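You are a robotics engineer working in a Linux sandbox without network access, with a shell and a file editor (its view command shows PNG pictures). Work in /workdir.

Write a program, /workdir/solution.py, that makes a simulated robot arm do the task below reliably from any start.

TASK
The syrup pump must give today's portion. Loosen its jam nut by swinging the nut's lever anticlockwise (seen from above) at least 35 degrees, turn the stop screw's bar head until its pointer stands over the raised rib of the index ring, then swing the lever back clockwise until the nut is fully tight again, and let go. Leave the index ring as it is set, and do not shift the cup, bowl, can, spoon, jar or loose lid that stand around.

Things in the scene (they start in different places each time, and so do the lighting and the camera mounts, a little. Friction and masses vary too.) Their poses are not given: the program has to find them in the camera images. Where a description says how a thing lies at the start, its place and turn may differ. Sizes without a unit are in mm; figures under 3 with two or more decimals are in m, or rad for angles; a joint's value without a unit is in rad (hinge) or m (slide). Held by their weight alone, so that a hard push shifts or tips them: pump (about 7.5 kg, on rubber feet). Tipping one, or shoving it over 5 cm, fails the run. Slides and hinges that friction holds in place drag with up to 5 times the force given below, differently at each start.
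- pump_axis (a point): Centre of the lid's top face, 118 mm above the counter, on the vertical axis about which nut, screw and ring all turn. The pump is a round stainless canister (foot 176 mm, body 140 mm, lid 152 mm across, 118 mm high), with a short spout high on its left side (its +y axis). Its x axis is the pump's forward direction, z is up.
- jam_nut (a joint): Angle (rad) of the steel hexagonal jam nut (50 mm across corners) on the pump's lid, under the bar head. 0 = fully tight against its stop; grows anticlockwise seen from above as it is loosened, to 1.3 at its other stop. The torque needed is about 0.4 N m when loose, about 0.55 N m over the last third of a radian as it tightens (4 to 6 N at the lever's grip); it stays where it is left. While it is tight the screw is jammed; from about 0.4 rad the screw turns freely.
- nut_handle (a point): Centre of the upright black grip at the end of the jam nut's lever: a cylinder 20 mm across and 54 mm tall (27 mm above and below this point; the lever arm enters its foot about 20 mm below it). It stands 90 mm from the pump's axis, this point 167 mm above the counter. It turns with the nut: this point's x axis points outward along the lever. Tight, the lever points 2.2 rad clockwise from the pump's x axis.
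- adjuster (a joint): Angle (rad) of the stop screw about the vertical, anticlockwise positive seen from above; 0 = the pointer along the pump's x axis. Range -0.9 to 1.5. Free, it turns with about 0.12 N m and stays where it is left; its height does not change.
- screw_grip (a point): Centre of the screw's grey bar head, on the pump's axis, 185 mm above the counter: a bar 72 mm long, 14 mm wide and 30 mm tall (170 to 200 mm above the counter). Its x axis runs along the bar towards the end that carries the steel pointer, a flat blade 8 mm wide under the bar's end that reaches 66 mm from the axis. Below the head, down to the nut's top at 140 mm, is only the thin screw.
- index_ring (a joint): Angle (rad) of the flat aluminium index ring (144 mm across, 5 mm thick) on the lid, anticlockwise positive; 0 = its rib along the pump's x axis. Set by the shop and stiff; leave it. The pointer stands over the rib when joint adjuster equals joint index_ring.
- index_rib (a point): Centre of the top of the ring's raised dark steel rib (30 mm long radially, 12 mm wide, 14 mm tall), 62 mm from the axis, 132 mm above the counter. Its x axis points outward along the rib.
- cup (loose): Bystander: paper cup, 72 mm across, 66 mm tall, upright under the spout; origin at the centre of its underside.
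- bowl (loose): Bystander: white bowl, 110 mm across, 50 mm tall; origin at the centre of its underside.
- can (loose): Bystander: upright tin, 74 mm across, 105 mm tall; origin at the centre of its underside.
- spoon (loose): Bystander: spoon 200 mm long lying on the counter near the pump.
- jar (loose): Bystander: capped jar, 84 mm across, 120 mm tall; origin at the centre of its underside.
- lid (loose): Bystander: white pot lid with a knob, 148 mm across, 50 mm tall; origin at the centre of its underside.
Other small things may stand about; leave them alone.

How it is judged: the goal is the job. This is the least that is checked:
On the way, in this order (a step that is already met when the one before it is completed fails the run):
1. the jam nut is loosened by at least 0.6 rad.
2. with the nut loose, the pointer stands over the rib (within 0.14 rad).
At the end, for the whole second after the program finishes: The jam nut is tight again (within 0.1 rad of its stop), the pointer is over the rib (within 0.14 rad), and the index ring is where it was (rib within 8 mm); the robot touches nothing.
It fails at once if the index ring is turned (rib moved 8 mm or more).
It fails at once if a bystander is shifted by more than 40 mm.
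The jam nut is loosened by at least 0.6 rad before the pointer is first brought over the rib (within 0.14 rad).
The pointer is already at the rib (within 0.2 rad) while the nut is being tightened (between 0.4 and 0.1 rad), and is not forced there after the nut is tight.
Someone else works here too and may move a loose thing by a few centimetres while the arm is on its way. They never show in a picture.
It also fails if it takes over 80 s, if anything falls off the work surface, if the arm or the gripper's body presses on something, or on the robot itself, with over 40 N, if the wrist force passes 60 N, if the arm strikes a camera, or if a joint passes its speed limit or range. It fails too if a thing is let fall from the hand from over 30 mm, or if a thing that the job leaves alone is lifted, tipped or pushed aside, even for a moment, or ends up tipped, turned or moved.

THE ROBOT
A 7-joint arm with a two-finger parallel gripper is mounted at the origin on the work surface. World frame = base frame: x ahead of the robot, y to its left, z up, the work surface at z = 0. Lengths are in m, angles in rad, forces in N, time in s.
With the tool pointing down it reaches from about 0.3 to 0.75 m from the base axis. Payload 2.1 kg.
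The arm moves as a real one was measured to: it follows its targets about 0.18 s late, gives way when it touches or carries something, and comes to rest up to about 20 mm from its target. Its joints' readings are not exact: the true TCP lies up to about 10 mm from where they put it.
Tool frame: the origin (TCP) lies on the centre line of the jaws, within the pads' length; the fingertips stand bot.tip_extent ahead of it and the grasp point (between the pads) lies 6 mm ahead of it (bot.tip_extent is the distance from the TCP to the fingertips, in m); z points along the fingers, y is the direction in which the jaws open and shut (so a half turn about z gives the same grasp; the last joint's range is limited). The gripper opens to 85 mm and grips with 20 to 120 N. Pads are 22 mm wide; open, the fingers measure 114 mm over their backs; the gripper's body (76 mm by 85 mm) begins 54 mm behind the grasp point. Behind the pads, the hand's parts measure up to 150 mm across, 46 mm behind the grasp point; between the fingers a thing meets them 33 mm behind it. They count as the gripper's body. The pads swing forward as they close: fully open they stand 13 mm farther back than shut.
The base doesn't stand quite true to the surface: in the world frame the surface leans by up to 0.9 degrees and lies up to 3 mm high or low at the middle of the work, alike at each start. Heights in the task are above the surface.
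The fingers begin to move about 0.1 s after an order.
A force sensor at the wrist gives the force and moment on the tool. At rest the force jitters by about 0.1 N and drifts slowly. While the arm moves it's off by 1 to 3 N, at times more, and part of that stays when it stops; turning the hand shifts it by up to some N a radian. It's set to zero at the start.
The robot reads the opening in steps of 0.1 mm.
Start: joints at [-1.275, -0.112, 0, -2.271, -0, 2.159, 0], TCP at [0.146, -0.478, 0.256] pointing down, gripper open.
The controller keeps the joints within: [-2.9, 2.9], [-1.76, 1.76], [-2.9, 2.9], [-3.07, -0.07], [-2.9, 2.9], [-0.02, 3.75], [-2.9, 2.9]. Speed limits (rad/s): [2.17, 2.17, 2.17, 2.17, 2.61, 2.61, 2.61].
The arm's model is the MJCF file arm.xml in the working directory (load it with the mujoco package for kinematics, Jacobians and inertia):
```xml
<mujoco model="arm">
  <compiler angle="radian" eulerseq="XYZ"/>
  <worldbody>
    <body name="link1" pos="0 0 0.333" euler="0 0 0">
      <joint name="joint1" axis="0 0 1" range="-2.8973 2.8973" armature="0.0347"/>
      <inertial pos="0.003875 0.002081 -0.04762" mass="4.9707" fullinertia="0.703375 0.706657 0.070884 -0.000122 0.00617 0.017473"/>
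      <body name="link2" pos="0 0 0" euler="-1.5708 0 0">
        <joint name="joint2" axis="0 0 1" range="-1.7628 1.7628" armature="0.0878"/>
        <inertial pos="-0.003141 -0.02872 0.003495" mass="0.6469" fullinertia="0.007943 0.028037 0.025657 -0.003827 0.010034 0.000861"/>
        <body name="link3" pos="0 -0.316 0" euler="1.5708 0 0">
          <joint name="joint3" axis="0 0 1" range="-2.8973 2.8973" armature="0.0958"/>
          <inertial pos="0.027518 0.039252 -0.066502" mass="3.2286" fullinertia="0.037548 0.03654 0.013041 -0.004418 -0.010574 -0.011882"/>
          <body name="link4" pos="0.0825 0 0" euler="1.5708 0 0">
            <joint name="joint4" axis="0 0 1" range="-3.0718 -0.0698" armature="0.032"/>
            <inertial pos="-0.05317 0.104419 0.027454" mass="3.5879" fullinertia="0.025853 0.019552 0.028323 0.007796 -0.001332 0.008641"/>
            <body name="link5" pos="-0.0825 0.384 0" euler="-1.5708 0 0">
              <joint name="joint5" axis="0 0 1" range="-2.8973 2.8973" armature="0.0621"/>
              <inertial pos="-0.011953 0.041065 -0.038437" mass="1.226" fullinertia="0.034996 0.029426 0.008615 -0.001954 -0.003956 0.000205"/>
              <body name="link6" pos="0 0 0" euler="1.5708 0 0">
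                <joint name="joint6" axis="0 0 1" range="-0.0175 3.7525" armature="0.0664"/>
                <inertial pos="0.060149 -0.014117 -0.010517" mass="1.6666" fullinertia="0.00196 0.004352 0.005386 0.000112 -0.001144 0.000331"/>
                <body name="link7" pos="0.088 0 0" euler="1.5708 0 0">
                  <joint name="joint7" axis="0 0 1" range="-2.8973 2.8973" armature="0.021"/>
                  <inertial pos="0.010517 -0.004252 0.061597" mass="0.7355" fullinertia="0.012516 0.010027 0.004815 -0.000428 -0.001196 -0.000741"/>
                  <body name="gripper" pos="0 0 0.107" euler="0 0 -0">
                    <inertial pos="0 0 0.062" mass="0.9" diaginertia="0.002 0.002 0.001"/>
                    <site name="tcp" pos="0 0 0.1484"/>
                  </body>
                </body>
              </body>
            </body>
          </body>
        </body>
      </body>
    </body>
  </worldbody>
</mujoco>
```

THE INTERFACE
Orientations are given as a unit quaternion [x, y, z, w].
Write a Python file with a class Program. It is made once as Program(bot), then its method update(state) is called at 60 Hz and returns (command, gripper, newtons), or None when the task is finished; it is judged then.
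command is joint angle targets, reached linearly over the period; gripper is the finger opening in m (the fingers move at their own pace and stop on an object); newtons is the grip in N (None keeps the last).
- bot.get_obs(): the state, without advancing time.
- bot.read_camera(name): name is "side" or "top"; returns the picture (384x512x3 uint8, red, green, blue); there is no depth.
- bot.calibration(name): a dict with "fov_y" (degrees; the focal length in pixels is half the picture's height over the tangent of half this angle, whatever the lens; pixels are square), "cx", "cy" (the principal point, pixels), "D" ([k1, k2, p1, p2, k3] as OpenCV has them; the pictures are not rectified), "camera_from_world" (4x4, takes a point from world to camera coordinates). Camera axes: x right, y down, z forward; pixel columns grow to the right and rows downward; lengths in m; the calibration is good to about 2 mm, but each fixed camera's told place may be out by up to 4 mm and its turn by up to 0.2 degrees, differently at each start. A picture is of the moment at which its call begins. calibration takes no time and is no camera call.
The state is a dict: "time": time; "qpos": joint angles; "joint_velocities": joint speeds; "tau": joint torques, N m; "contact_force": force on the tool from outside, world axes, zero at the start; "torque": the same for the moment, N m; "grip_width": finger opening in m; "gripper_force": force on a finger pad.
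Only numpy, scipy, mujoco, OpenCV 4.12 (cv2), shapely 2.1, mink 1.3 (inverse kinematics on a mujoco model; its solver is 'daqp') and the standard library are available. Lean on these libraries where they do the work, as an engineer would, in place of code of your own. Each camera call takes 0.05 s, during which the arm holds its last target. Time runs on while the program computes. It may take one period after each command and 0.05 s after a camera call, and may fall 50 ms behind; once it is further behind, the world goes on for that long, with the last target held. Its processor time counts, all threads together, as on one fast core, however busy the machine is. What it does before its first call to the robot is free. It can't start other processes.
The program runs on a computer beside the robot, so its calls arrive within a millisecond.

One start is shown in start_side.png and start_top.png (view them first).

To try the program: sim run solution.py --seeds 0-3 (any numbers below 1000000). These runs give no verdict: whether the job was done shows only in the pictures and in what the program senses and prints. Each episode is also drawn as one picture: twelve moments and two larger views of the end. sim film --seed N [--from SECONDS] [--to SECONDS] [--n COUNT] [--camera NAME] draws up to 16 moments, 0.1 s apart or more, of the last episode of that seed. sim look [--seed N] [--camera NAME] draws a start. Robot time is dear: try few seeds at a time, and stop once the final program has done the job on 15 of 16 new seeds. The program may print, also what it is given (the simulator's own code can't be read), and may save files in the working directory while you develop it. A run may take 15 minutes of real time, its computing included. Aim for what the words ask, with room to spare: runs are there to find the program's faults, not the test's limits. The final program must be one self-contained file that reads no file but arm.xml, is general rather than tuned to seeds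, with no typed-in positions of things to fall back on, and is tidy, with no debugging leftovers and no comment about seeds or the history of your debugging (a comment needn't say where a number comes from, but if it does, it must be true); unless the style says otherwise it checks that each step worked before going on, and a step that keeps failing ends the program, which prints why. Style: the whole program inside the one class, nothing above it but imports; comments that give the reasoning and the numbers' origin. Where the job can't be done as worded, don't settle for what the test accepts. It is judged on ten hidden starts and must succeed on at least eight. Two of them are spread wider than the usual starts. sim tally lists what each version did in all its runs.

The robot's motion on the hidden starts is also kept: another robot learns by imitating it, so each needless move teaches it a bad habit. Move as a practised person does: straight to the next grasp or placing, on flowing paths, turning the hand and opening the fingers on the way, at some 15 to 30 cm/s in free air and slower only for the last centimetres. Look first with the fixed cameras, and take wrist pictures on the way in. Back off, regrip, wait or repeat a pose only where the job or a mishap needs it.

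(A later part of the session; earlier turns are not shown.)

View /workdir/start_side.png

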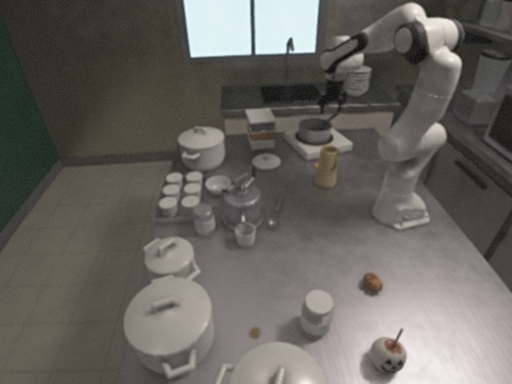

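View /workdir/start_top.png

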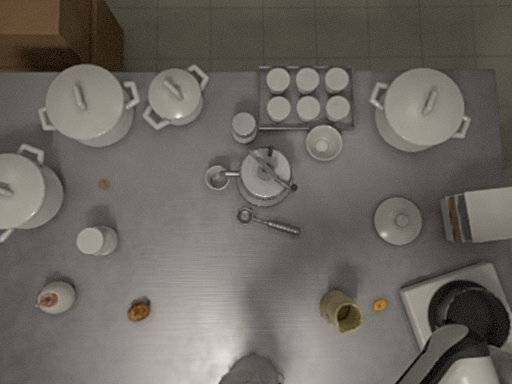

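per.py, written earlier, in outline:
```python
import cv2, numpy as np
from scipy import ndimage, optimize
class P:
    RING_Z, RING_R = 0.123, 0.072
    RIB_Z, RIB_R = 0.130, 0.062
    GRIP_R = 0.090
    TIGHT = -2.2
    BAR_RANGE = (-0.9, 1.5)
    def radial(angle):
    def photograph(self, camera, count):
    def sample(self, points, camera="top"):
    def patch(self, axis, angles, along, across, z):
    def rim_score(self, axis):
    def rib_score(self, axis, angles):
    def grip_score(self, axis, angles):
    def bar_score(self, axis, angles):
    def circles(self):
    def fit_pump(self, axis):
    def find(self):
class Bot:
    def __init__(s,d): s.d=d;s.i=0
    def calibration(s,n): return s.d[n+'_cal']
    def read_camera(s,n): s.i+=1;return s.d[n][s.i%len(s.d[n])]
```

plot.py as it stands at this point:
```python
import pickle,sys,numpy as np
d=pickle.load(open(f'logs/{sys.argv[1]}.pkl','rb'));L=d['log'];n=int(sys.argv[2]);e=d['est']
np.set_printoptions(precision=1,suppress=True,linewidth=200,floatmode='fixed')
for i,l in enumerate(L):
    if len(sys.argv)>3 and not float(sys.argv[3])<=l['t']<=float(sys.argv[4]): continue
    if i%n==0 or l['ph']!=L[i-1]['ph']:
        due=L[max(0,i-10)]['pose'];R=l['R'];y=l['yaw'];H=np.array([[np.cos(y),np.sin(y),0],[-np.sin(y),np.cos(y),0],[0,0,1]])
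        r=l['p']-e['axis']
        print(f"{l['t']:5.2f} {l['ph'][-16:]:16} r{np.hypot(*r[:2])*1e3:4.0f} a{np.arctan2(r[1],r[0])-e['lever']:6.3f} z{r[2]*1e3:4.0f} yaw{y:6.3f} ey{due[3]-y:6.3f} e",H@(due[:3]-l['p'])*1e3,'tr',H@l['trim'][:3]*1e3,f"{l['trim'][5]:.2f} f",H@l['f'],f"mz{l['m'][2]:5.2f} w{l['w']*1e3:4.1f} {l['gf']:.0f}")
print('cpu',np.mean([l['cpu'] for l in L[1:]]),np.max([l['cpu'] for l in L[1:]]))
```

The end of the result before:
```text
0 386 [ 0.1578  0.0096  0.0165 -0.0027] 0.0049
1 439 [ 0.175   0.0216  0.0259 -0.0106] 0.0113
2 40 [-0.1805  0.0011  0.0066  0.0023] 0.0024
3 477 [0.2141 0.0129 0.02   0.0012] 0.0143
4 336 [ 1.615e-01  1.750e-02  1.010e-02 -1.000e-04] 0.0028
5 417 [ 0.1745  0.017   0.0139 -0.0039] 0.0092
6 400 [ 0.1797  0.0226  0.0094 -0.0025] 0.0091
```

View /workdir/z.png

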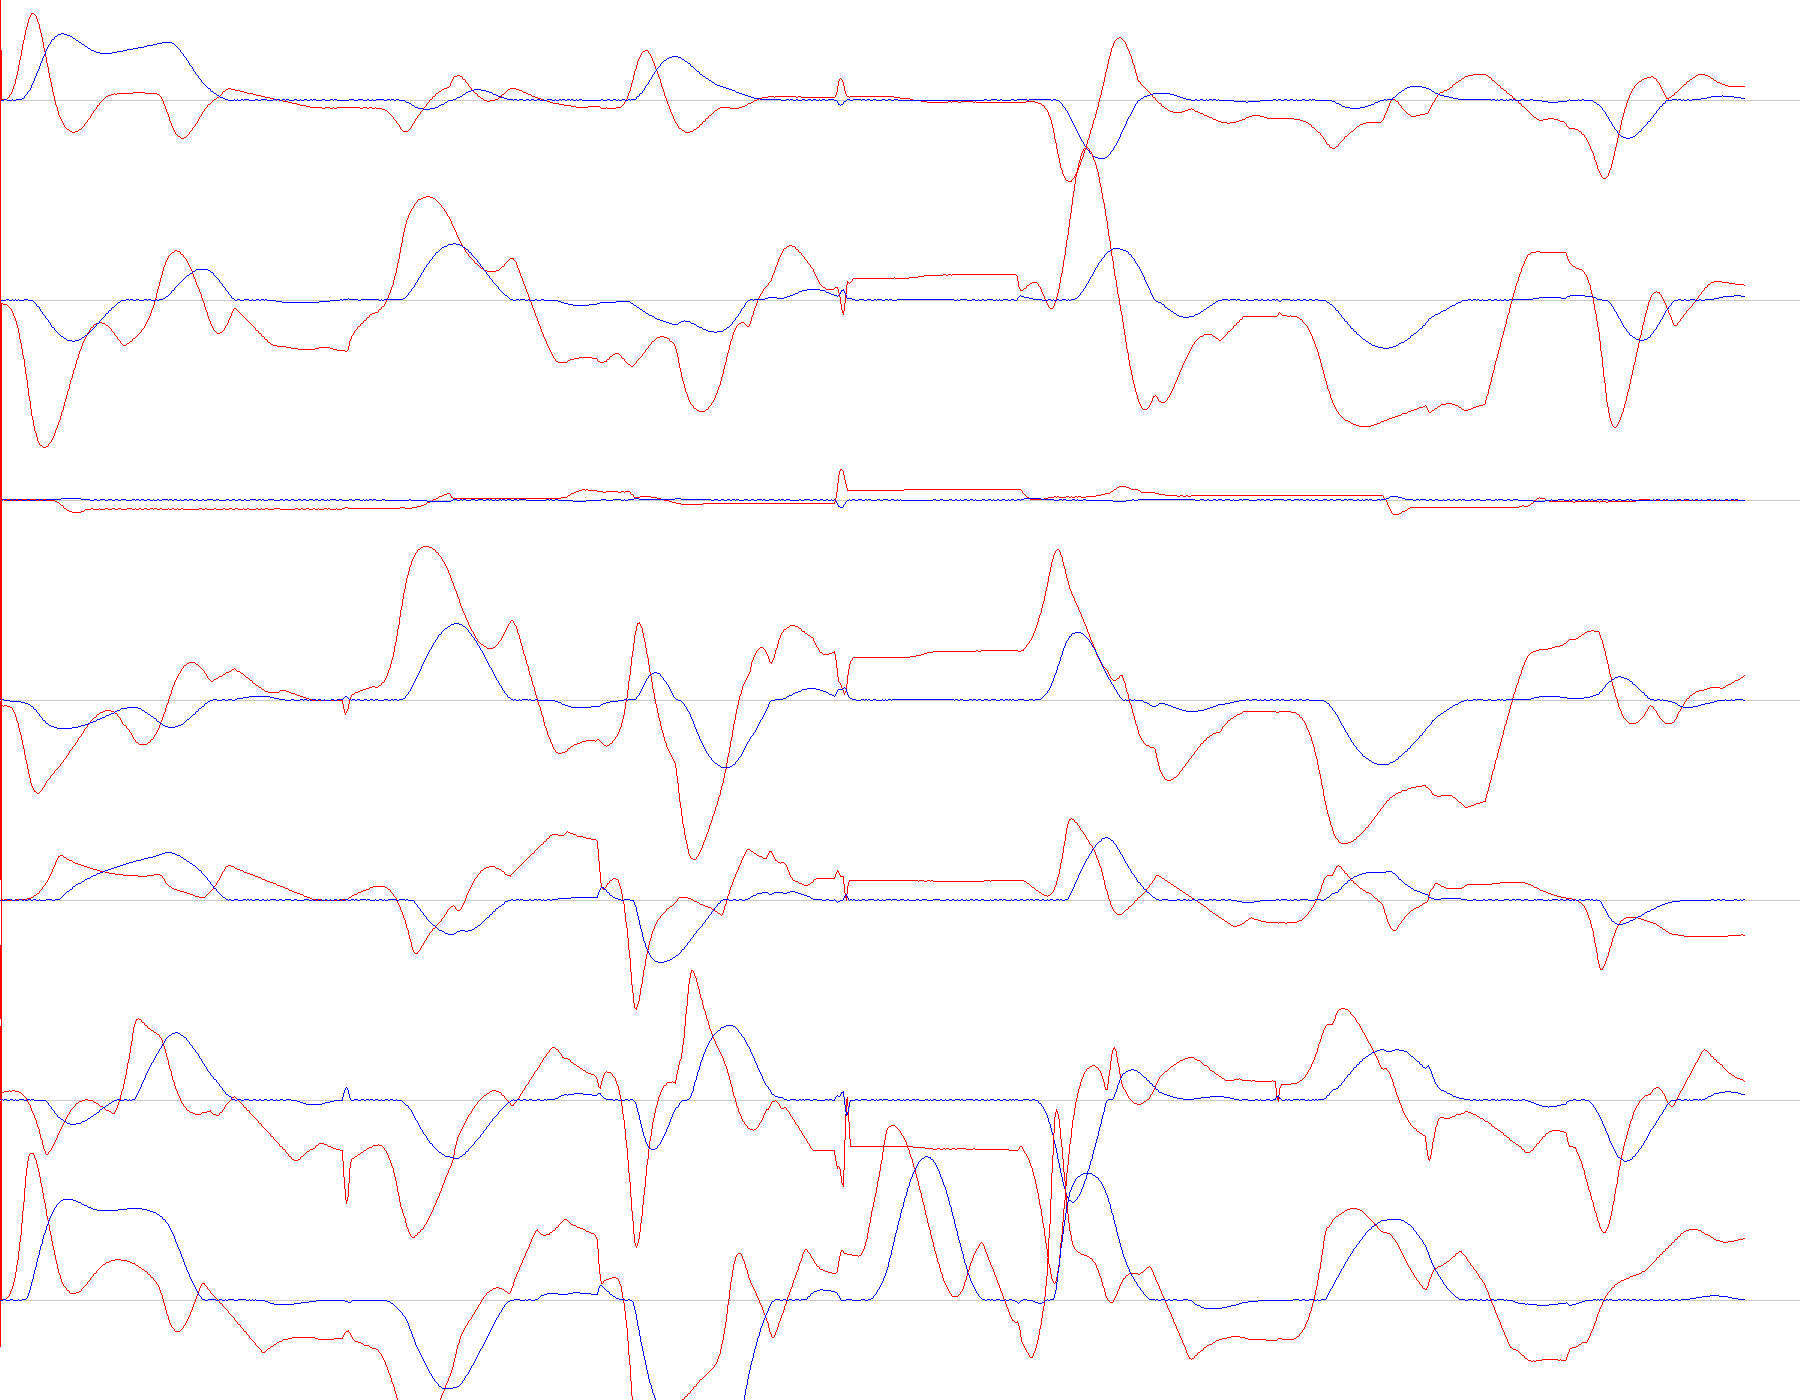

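```bash
cd /workdir; cat > endchk.py <<'E'
import pickle,sys,numpy as np,cv2,vis,solution
from per import Bot
o=[]
for k in sys.argv[1:]:
    d=pickle.load(open(f'logs/{k}.pkl','rb'));e=d['est'];p=solution.Program.__new__(solution.Program);p.bot=Bot(d);p.pictures={};p.photograph('top',3);p.photograph('side',1)
    q,a,l,r=p.fit_pump(e['axis'][:2]);l0=e['lever']
    print(k,f"q {q:.2f} axis shift mm",((a-e['axis'][:2])*1e3).round(1),f"lever {l-l0:.3f} rib {r-e['rib']:.3f}",end=' ')
    A=r+np.arange(-.5,.5,.01);s=0
    for st,en in((-.034,-.014),(.014,.034)):
        g=p.patch(a,A,np.linspace(st,en,7),np.add.outer([-.007,.007],[-.0025,.0025]).ravel(),.195).mean(1);s=s+np.sqrt(abs(g[:,1::2]-g[:,::2])+.01).sum(1)
    print(f"bar-rib {A[s.argmax()]-e['rib']:.2f}")
    row=[]
    for im in (np.exp(d['pics'][0][2]),np.exp(p.pictures['top']).astype(np.float32)):
        c=vis.rect(im,d['top_cal'],e['axis'],.185,.11,.0007);c=cv2.cvtColor(np.clip(c/np.percentile(c,99.5)*255,0,255).astype(np.uint8),cv2.COLOR_GRAY2BGR)
        for rr in(-.045,.075,.085):
            v=rr*p.radial(e['rib']);cv2.circle(c,(round(157-v[1]/.0007),round(157-v[0]/.0007)),2,(0,0,255),-1)
        v=.09*p.radial(l0);cv2.circle(c,(round(157-v[1]/.0007),round(157-v[0]/.0007)),1,(0,255,0),-1);row.append(c)
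    cv2.putText(row[0],k,(5,20),0,.7,(0,255,255),2);o.append(cv2.hconcat(row))
while len(o)%3 and len(o)>3:o.append(o[0]*0)
im=cv2.vconcat([cv2.hconcat(o[i:i+3]) for i in range(0,len(o),3)])
cv2.imwrite('z.png',im if len(o)>1 else cv2.resize(im,None,fx=2,fy=2))
E
python endchk.py 0; python plot.py 0 1 9.6 9.95; sim film --seed 0 --from 9.5 --to 10 --n 2 --camera side
```

View /workdir/z.png

```text
0 q 0.40 axis shift mm [-2.9  0.8] lever -0.060 rib -2.360 bar-rib -1.92
 9.60 grasp2           r   3 a 2.663 z 186 yaw 0.878 ey-0.019 e [-2.4  0.9  1.4] tr [ 7.9 -5.8  2.1] -0.02 f [ 0.2 -0.7 -0.2] mz 0.07 w54.1 0
 9.62 grasp2           r   3 a 2.599 z 185 yaw 0.876 ey-0.018 e [-2.6  1.1  1.5] tr [ 7.9 -5.8  2.1] -0.02 f [ 0.4 -0.8 -0.2] mz 0.06 w51.8 0
 9.63 grasp2           r   3 a 2.554 z 185 yaw 0.875 ey-0.016 e [-2.8  1.4  1.6] tr [ 7.9 -5.8  2.1] -0.02 f [ 0.4 -0.8 -0.2] mz 0.06 w49.3 0
 9.65 grasp2           r   3 a 2.520 z 185 yaw 0.873 ey-0.015 e [-3.0  1.6  1.7] tr [ 8.0 -5.7  2.1] -0.02 f [ 0.2 -0.9 -0.3] mz 0.06 w46.8 0
 9.67 grasp2           r   4 a 2.496 z 185 yaw 0.872 ey-0.013 e [-3.1  1.8  1.9] tr [ 8.0 -5.7  2.1] -0.02 f [ 0.0 -0.8 -0.2] mz 0.06 w44.3 0
 9.68 grasp2           r   4 a 2.476 z 185 yaw 0.870 ey-0.012 e [-3.2  1.9  2.0] tr [ 8.0 -5.7  2.1] -0.02 f [ 0.0 -0.7 -0.2] mz 0.05 w41.8 0
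 9.70 grasp2           r   4 a 2.461 z 185 yaw 0.869 ey-0.010 e [-3.4  2.1  2.1] tr [ 8.0 -5.7  2.1] -0.03 f [-0.5 -1.3  0.2] mz 0.04 w39.3 3
 9.72 grasp2           r   4 a 2.373 z 185 yaw 0.867 ey-0.009 e [-3.6  2.6  1.8] tr [ 7.9 -5.9  2.1] -0.03 f [-2.1 -4.5  0.4] mz-0.01 w36.8 6
 9.73 grasp2           r   5 a 2.192 z 186 yaw 0.865 ey-0.007 e [-3.6  3.8  1.3] tr [ 7.8 -6.2  2.1] -0.03 f [-2.3 -7.2 -1.8] mz-0.02 w34.4 6
 9.75 grasp2           r   6 a 2.015 z 186 yaw 0.863 ey-0.004 e [-3.3  5.1  1.0] tr [ 7.8 -6.7  1.8] -0.03 f [-1.2 -8.8 -4.3] mz 0.05 w31.9 6
 9.77 grasp2           r   7 a 1.883 z 186 yaw 0.860 ey-0.002 e [-3.1  6.4  0.8] tr [ 7.8 -7.1  1.5] -0.03 f [ 0.6 -9.1 -5.5] mz 0.08 w29.4 5
 9.78 grasp2           r   8 a 1.809 z 186 yaw 0.859 ey-0.000 e [-3.1  7.7  0.7] tr [ 7.9 -7.6  1.2] -0.03 f [ 1.6 -9.1 -5.5] mz 0.07 w26.8 4
 9.80 grasp2           r   9 a 1.772 z 186 yaw 0.857 ey 0.001 e [-3.2  8.9  0.6] tr [ 8.0 -7.9  1.2] -0.03 f [ 1.5 -5.9 -0.8] mz 0.12 w24.4 25
 9.82 grasp2           r  10 a 1.775 z 187 yaw 0.856 ey 0.003 e [-3.4  9.3  0.5] tr [ 8.0 -7.9  1.4] -0.03 f [ 0.0 -2.0  4.3] mz 0.16 w22.6 69
 9.83 grasp2           r  10 a 1.774 z 187 yaw 0.855 ey 0.003 e [-3.3  9.0  0.2] tr [ 8.0 -8.0  1.4] -0.03 f [ 0.2 -2.2  0.6] mz 0.15 w21.9 79
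 9.85 grasp2           r   9 a 1.772 z 187 yaw 0.855 ey 0.003 e [-3.2  8.9  0.2] tr [ 8.0 -8.0  1.4] -0.03 f [ 0.5 -2.5 -0.5] mz 0.17 w21.9 78
 9.87 grasp2           r  10 a 1.775 z 187 yaw 0.855 ey 0.003 e [-3.3  9.0  0.3] tr [ 8.0 -8.0  1.4] -0.03 f [ 0.3 -2.2  0.4] mz 0.18 w21.9 78
 9.88 grasp2           r  10 a 1.776 z 187 yaw 0.855 ey 0.003 e [-3.3  9.0  0.3] tr [ 8.0 -8.0  1.4] -0.03 f [-0.1 -1.8  0.9] mz 0.19 w21.8 78
 9.90 grasp2           r  10 a 1.776 z 187 yaw 0.855 ey 0.003 e [-3.3  9.0  0.3] tr [ 8.0 -8.0  1.4] -0.03 f [-0.3 -1.5  1.1] mz 0.17 w21.8 78
 9.92 turn             r  10 a 1.776 z 187 yaw 0.855 ey 0.003 e [-3.3  9.0  0.3] tr [4.7 1.0 1.6] -0.03 f [-0.5 -1.3  1.1] mz 0.17 w21.8 78
 9.93 turn             r  10 a 1.776 z 187 yaw 0.855 ey 0.003 e [-3.3  9.0  0.3] tr [4.7 1.0 1.6] -0.03 f [-0.6 -1.2  1.3] mz 0.18 w21.8 78
 9.95 turn             r  10 a 1.777 z 187 yaw 0.855 ey 0.003 e [-3.3  9.0  0.3] tr [4.7 1.0 1.6] -0.03 f [-0.6 -1.2  1.3] mz 0.18 w21.8 78
cpu 0.0001808612723367711 0.001631980999999838
picture: /workdir/pics/part_1_0.png
```

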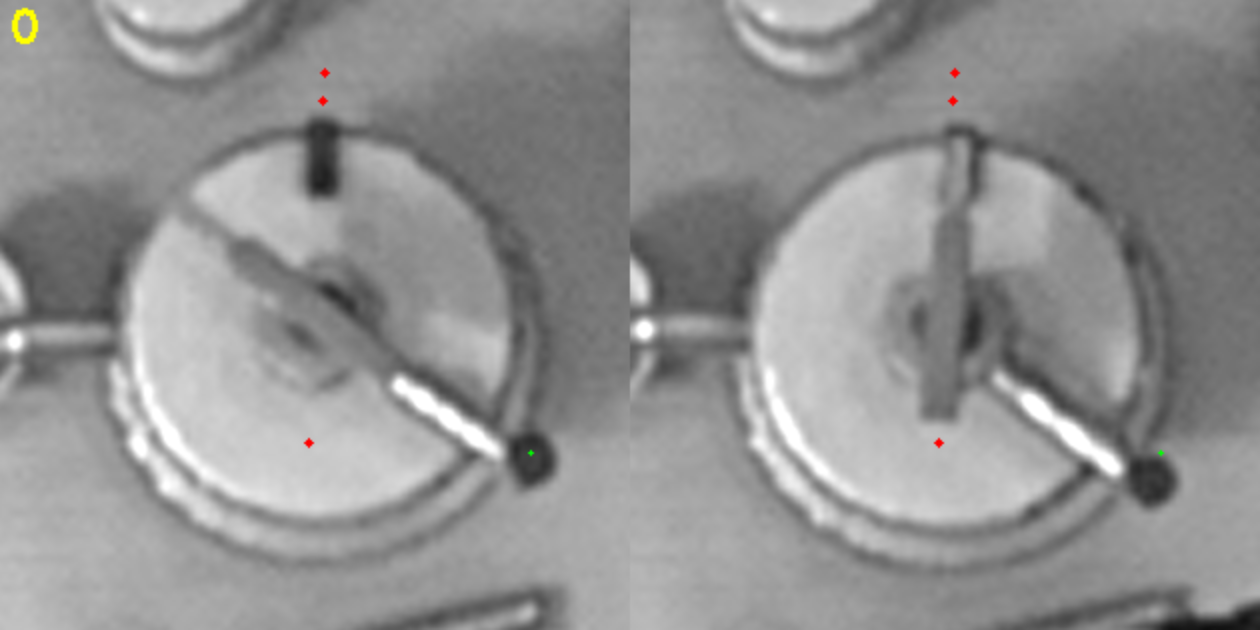

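```bash
cd /workdir; cat > sens.py <<'E'
import pickle,numpy as np
np.set_printoptions(precision=2,suppress=True,linewidth=200)
d=pickle.load(open('logs/0.pkl','rb'));L=d['log']
T=np.array([l['t'] for l in L]);g=lambda t:L[abs(T-t).argmin()]
a=g(9.65)
for t in(9.72,9.73,9.75,9.77,9.78):
    b=g(t);print(b['R'].T@(b['raw']-a['raw']),b['R'].T@(b['m']-a['m']))
for t in (0.5,3.8,4.1,7.3,9.5,12,14.2,18.1,19.8):
    b=g(t);print(t,b['raw'],b['m'],b['R'].T@b['raw'],round(b['yaw'],2))
for t0,t1,za,zb in((4.5,7.1,4.1,7.3),(14.7,17.9,14.4,18.1)):
  A,B=g(za),g(zb)
  for t in np.arange(t0,t1,.1):
    b=g(t);s=(b['yaw']-A['yaw'])/(B['yaw']-A['yaw']);F=b['raw']-(1-s)*A['raw']-s*B['raw'];M=b['m']-(1-s)*A['m']-s*B['m'];r=b['p']-d['est']['axis']
    print(f"{t:.1f} {np.arctan2(r[1],r[0])-d['est']['lever']:.3f}",F,np.array([(M+np.cross(r-k*b['R'][:,2],F))[2] for k in(.006,.154)]))
E
python sens.py
```

```text
[-4.52  8.43 -1.02] [-3.13 -1.36  0.01]
[-2.52 10.19  4.8 ] [-3.08 -0.95  0.02]
[ 0.35 10.19  7.79] [-2.91  0.14 -0.04]
[3.14 8.45 7.22] [-2.56  0.9  -0.06]
[2.85 7.95 5.23] [-2.34  0.85 -0.05]
0.5 [-0.1  -0.04  0.3 ] [-0.    0.01  0.  ] [ 0.01  0.11 -0.3 ] -1.27
3.8 [ 2.53 -1.98  1.01] [-0.56  0.17 -0.03] [-0.08 -3.21 -1.02] -2.15
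4.1 [ 2.37 -1.64  0.95] [-0.56  0.16 -0.03] [-0.23 -2.88 -0.92] -2.14
7.3 [0.18 0.11 0.91] [-0.6  -0.2  -0.01] [-0.38 -0.21 -0.84] -1.32
9.5 [-4.52 -4.94 -0.08] [-0.29  0.07  0.06] [-6.68 -0.39 -0.02] 0.89
12 [-3.71 -1.88 -0.72] [-0.14  0.12  0.02] [-3.57  2.15  0.66] -0.07
14.2 [-0.02  0.33  1.2 ] [-0.59 -0.21 -0.  ] [-0.71 -0.08 -1.01] -1.29
18.1 [ 2.46 -1.97  1.32] [-0.53  0.19 -0.03] [-0.31 -3.18 -1.21] -2.21
19.8 [ 2.3  -1.65  1.21] [-0.55  0.18 -0.03] [-0.46 -2.83 -1.12] -2.21
4.5 0.054 [ 2.73 -2.26 -4.14] [0.01 0.19]
4.6 0.054 [ 2.57 -2.17 -3.33] [-0.01  0.16]
4.7 0.053 [ 2.3  -2.15 -2.8 ] [-0.02  0.14]
4.8 0.053 [ 2.03 -2.01 -2.14] [-0.08  0.07]
4.9 0.054 [ 1.45 -1.97 -0.68] [-0.26 -0.14]
5.0 0.065 [ 2.68 -3.22 -2.47] [-0.43 -0.23]
5.1 0.106 [ 1.56 -2.34 -4.35] [-0.7  -0.57]
5.2 0.178 [ 2.46 -4.3  -4.02] [-0.54 -0.33]
5.3 0.275 [ 2.15 -3.58 -2.78] [-0.49 -0.32]
5.4 0.388 [-0.93 -1.63 -2.95] [-0.64 -0.67]
5.5 0.508 [-1.42 -1.9  -0.24] [-0.53 -0.59]
5.6 0.625 [-1.82 -0.4   1.66] [-0.27 -0.36]
5.7 0.731 [-2.82 -1.81  2.8 ] [-0.07 -0.23]
5.8 0.814 [-3.68 -1.83  3.04] [ 0.12 -0.08]
5.9 0.871 [-5.45 -3.13  3.71] [ 0.14 -0.17]
6.0 0.899 [-5.84 -1.29  3.34] [ 0.3  -0.01]
6.1 0.907 [-6.84 -1.39  2.19] [ 0.24 -0.12]
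6.2 0.907 [-7.   -1.54  1.89] [ 0.22 -0.14]
6.3 0.906 [-7.04 -1.52  1.87] [ 0.2  -0.16]
6.4 0.906 [-6.74 -0.83  1.55] [ 0.23 -0.11]
6.5 0.906 [-6.06 -0.72  2.25] [ 0.28 -0.02]
6.6 0.905 [-3.63 -0.97  0.96] [0.44 0.25]
6.7 0.904 [-2.48 -1.24  1.18] [0.65 0.51]
6.8 0.895 [-3.07 -1.78  0.33] [0.54 0.36]
6.9 0.884 [-2.68 -1.79  1.02] [0.52 0.37]
7.0 0.873 [-2.05 -1.89  0.06] [0.5  0.38]
14.7 0.856 [-0.34  1.96  1.55] [0.01 0.01]
14.8 0.856 [-0.33  2.15  1.21] [-0.01  0.  ]
14.9 0.856 [-0.41  2.13  1.24] [-0.01 -0.01]
15.0 0.856 [-0.37  2.13  1.27] [-0.01 -0.  ]
15.1 0.855 [0.36 2.8  2.54] [0.04 0.09]
15.2 0.855 [1.44 3.69 3.41] [0.16 0.28]
15.3 0.841 [0.32 3.37 3.63] [0.32 0.38]
15.4 0.793 [0.81 3.35 4.25] [0.4  0.47]
15.5 0.723 [1.13 3.31 4.01] [0.4  0.47]
15.6 0.637 [2.5  2.94 2.4 ] [0.46 0.59]
15.7 0.540 [2.38 3.45 1.63] [0.35 0.45]
15.8 0.437 [4.02 5.23 0.41] [0.29 0.43]
15.9 0.331 [ 6.36  5.3  -1.71] [0.2  0.42]
16.0 0.238 [ 6.95  3.86 -0.87] [0.15 0.39]
16.1 0.160 [ 9.1   2.25 -2.44] [0.3  0.64]
16.2 0.092 [ 9.62  0.51 -3.68] [0.27 0.65]
16.3 0.046 [10.25 -2.15 -2.56] [0.47 0.94]
16.4 0.014 [ 9.55 -2.66 -1.38] [0.58 1.03]
16.5 -0.015 [10.84 -2.22 -1.73] [0.56 1.04]
16.6 -0.032 [10.78 -2.83 -1.82] [0.49 0.98]
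16.7 -0.036 [10.73 -3.22 -1.5 ] [0.45 0.96]
16.8 -0.036 [10.49 -3.74 -1.14] [0.47 0.99]
16.9 -0.036 [10.23 -4.14 -1.03] [0.46 0.98]
17.0 -0.036 [ 9.99 -4.58 -0.95] [0.46 0.98]
17.1 -0.036 [10.02 -4.45 -0.92] [0.46 0.99]
17.2 -0.036 [ 9.63 -4.6  -1.61] [0.47 0.98]
17.3 -0.035 [ 6.   -4.43 -0.23] [0.36 0.74]
17.4 -0.032 [ 2.2  -3.4   2.45] [0.29 0.49]
17.5 -0.032 [ 0.94 -3.25  2.5 ] [0.21 0.35]
17.6 -0.031 [ 0.   -2.23  1.86] [0.12 0.19]
17.7 -0.030 [-1.08 -1.46  2.19] [0.03 0.04]
17.8 -0.030 [-1.16 -0.65  2.28] [-0.01 -0.03]
```

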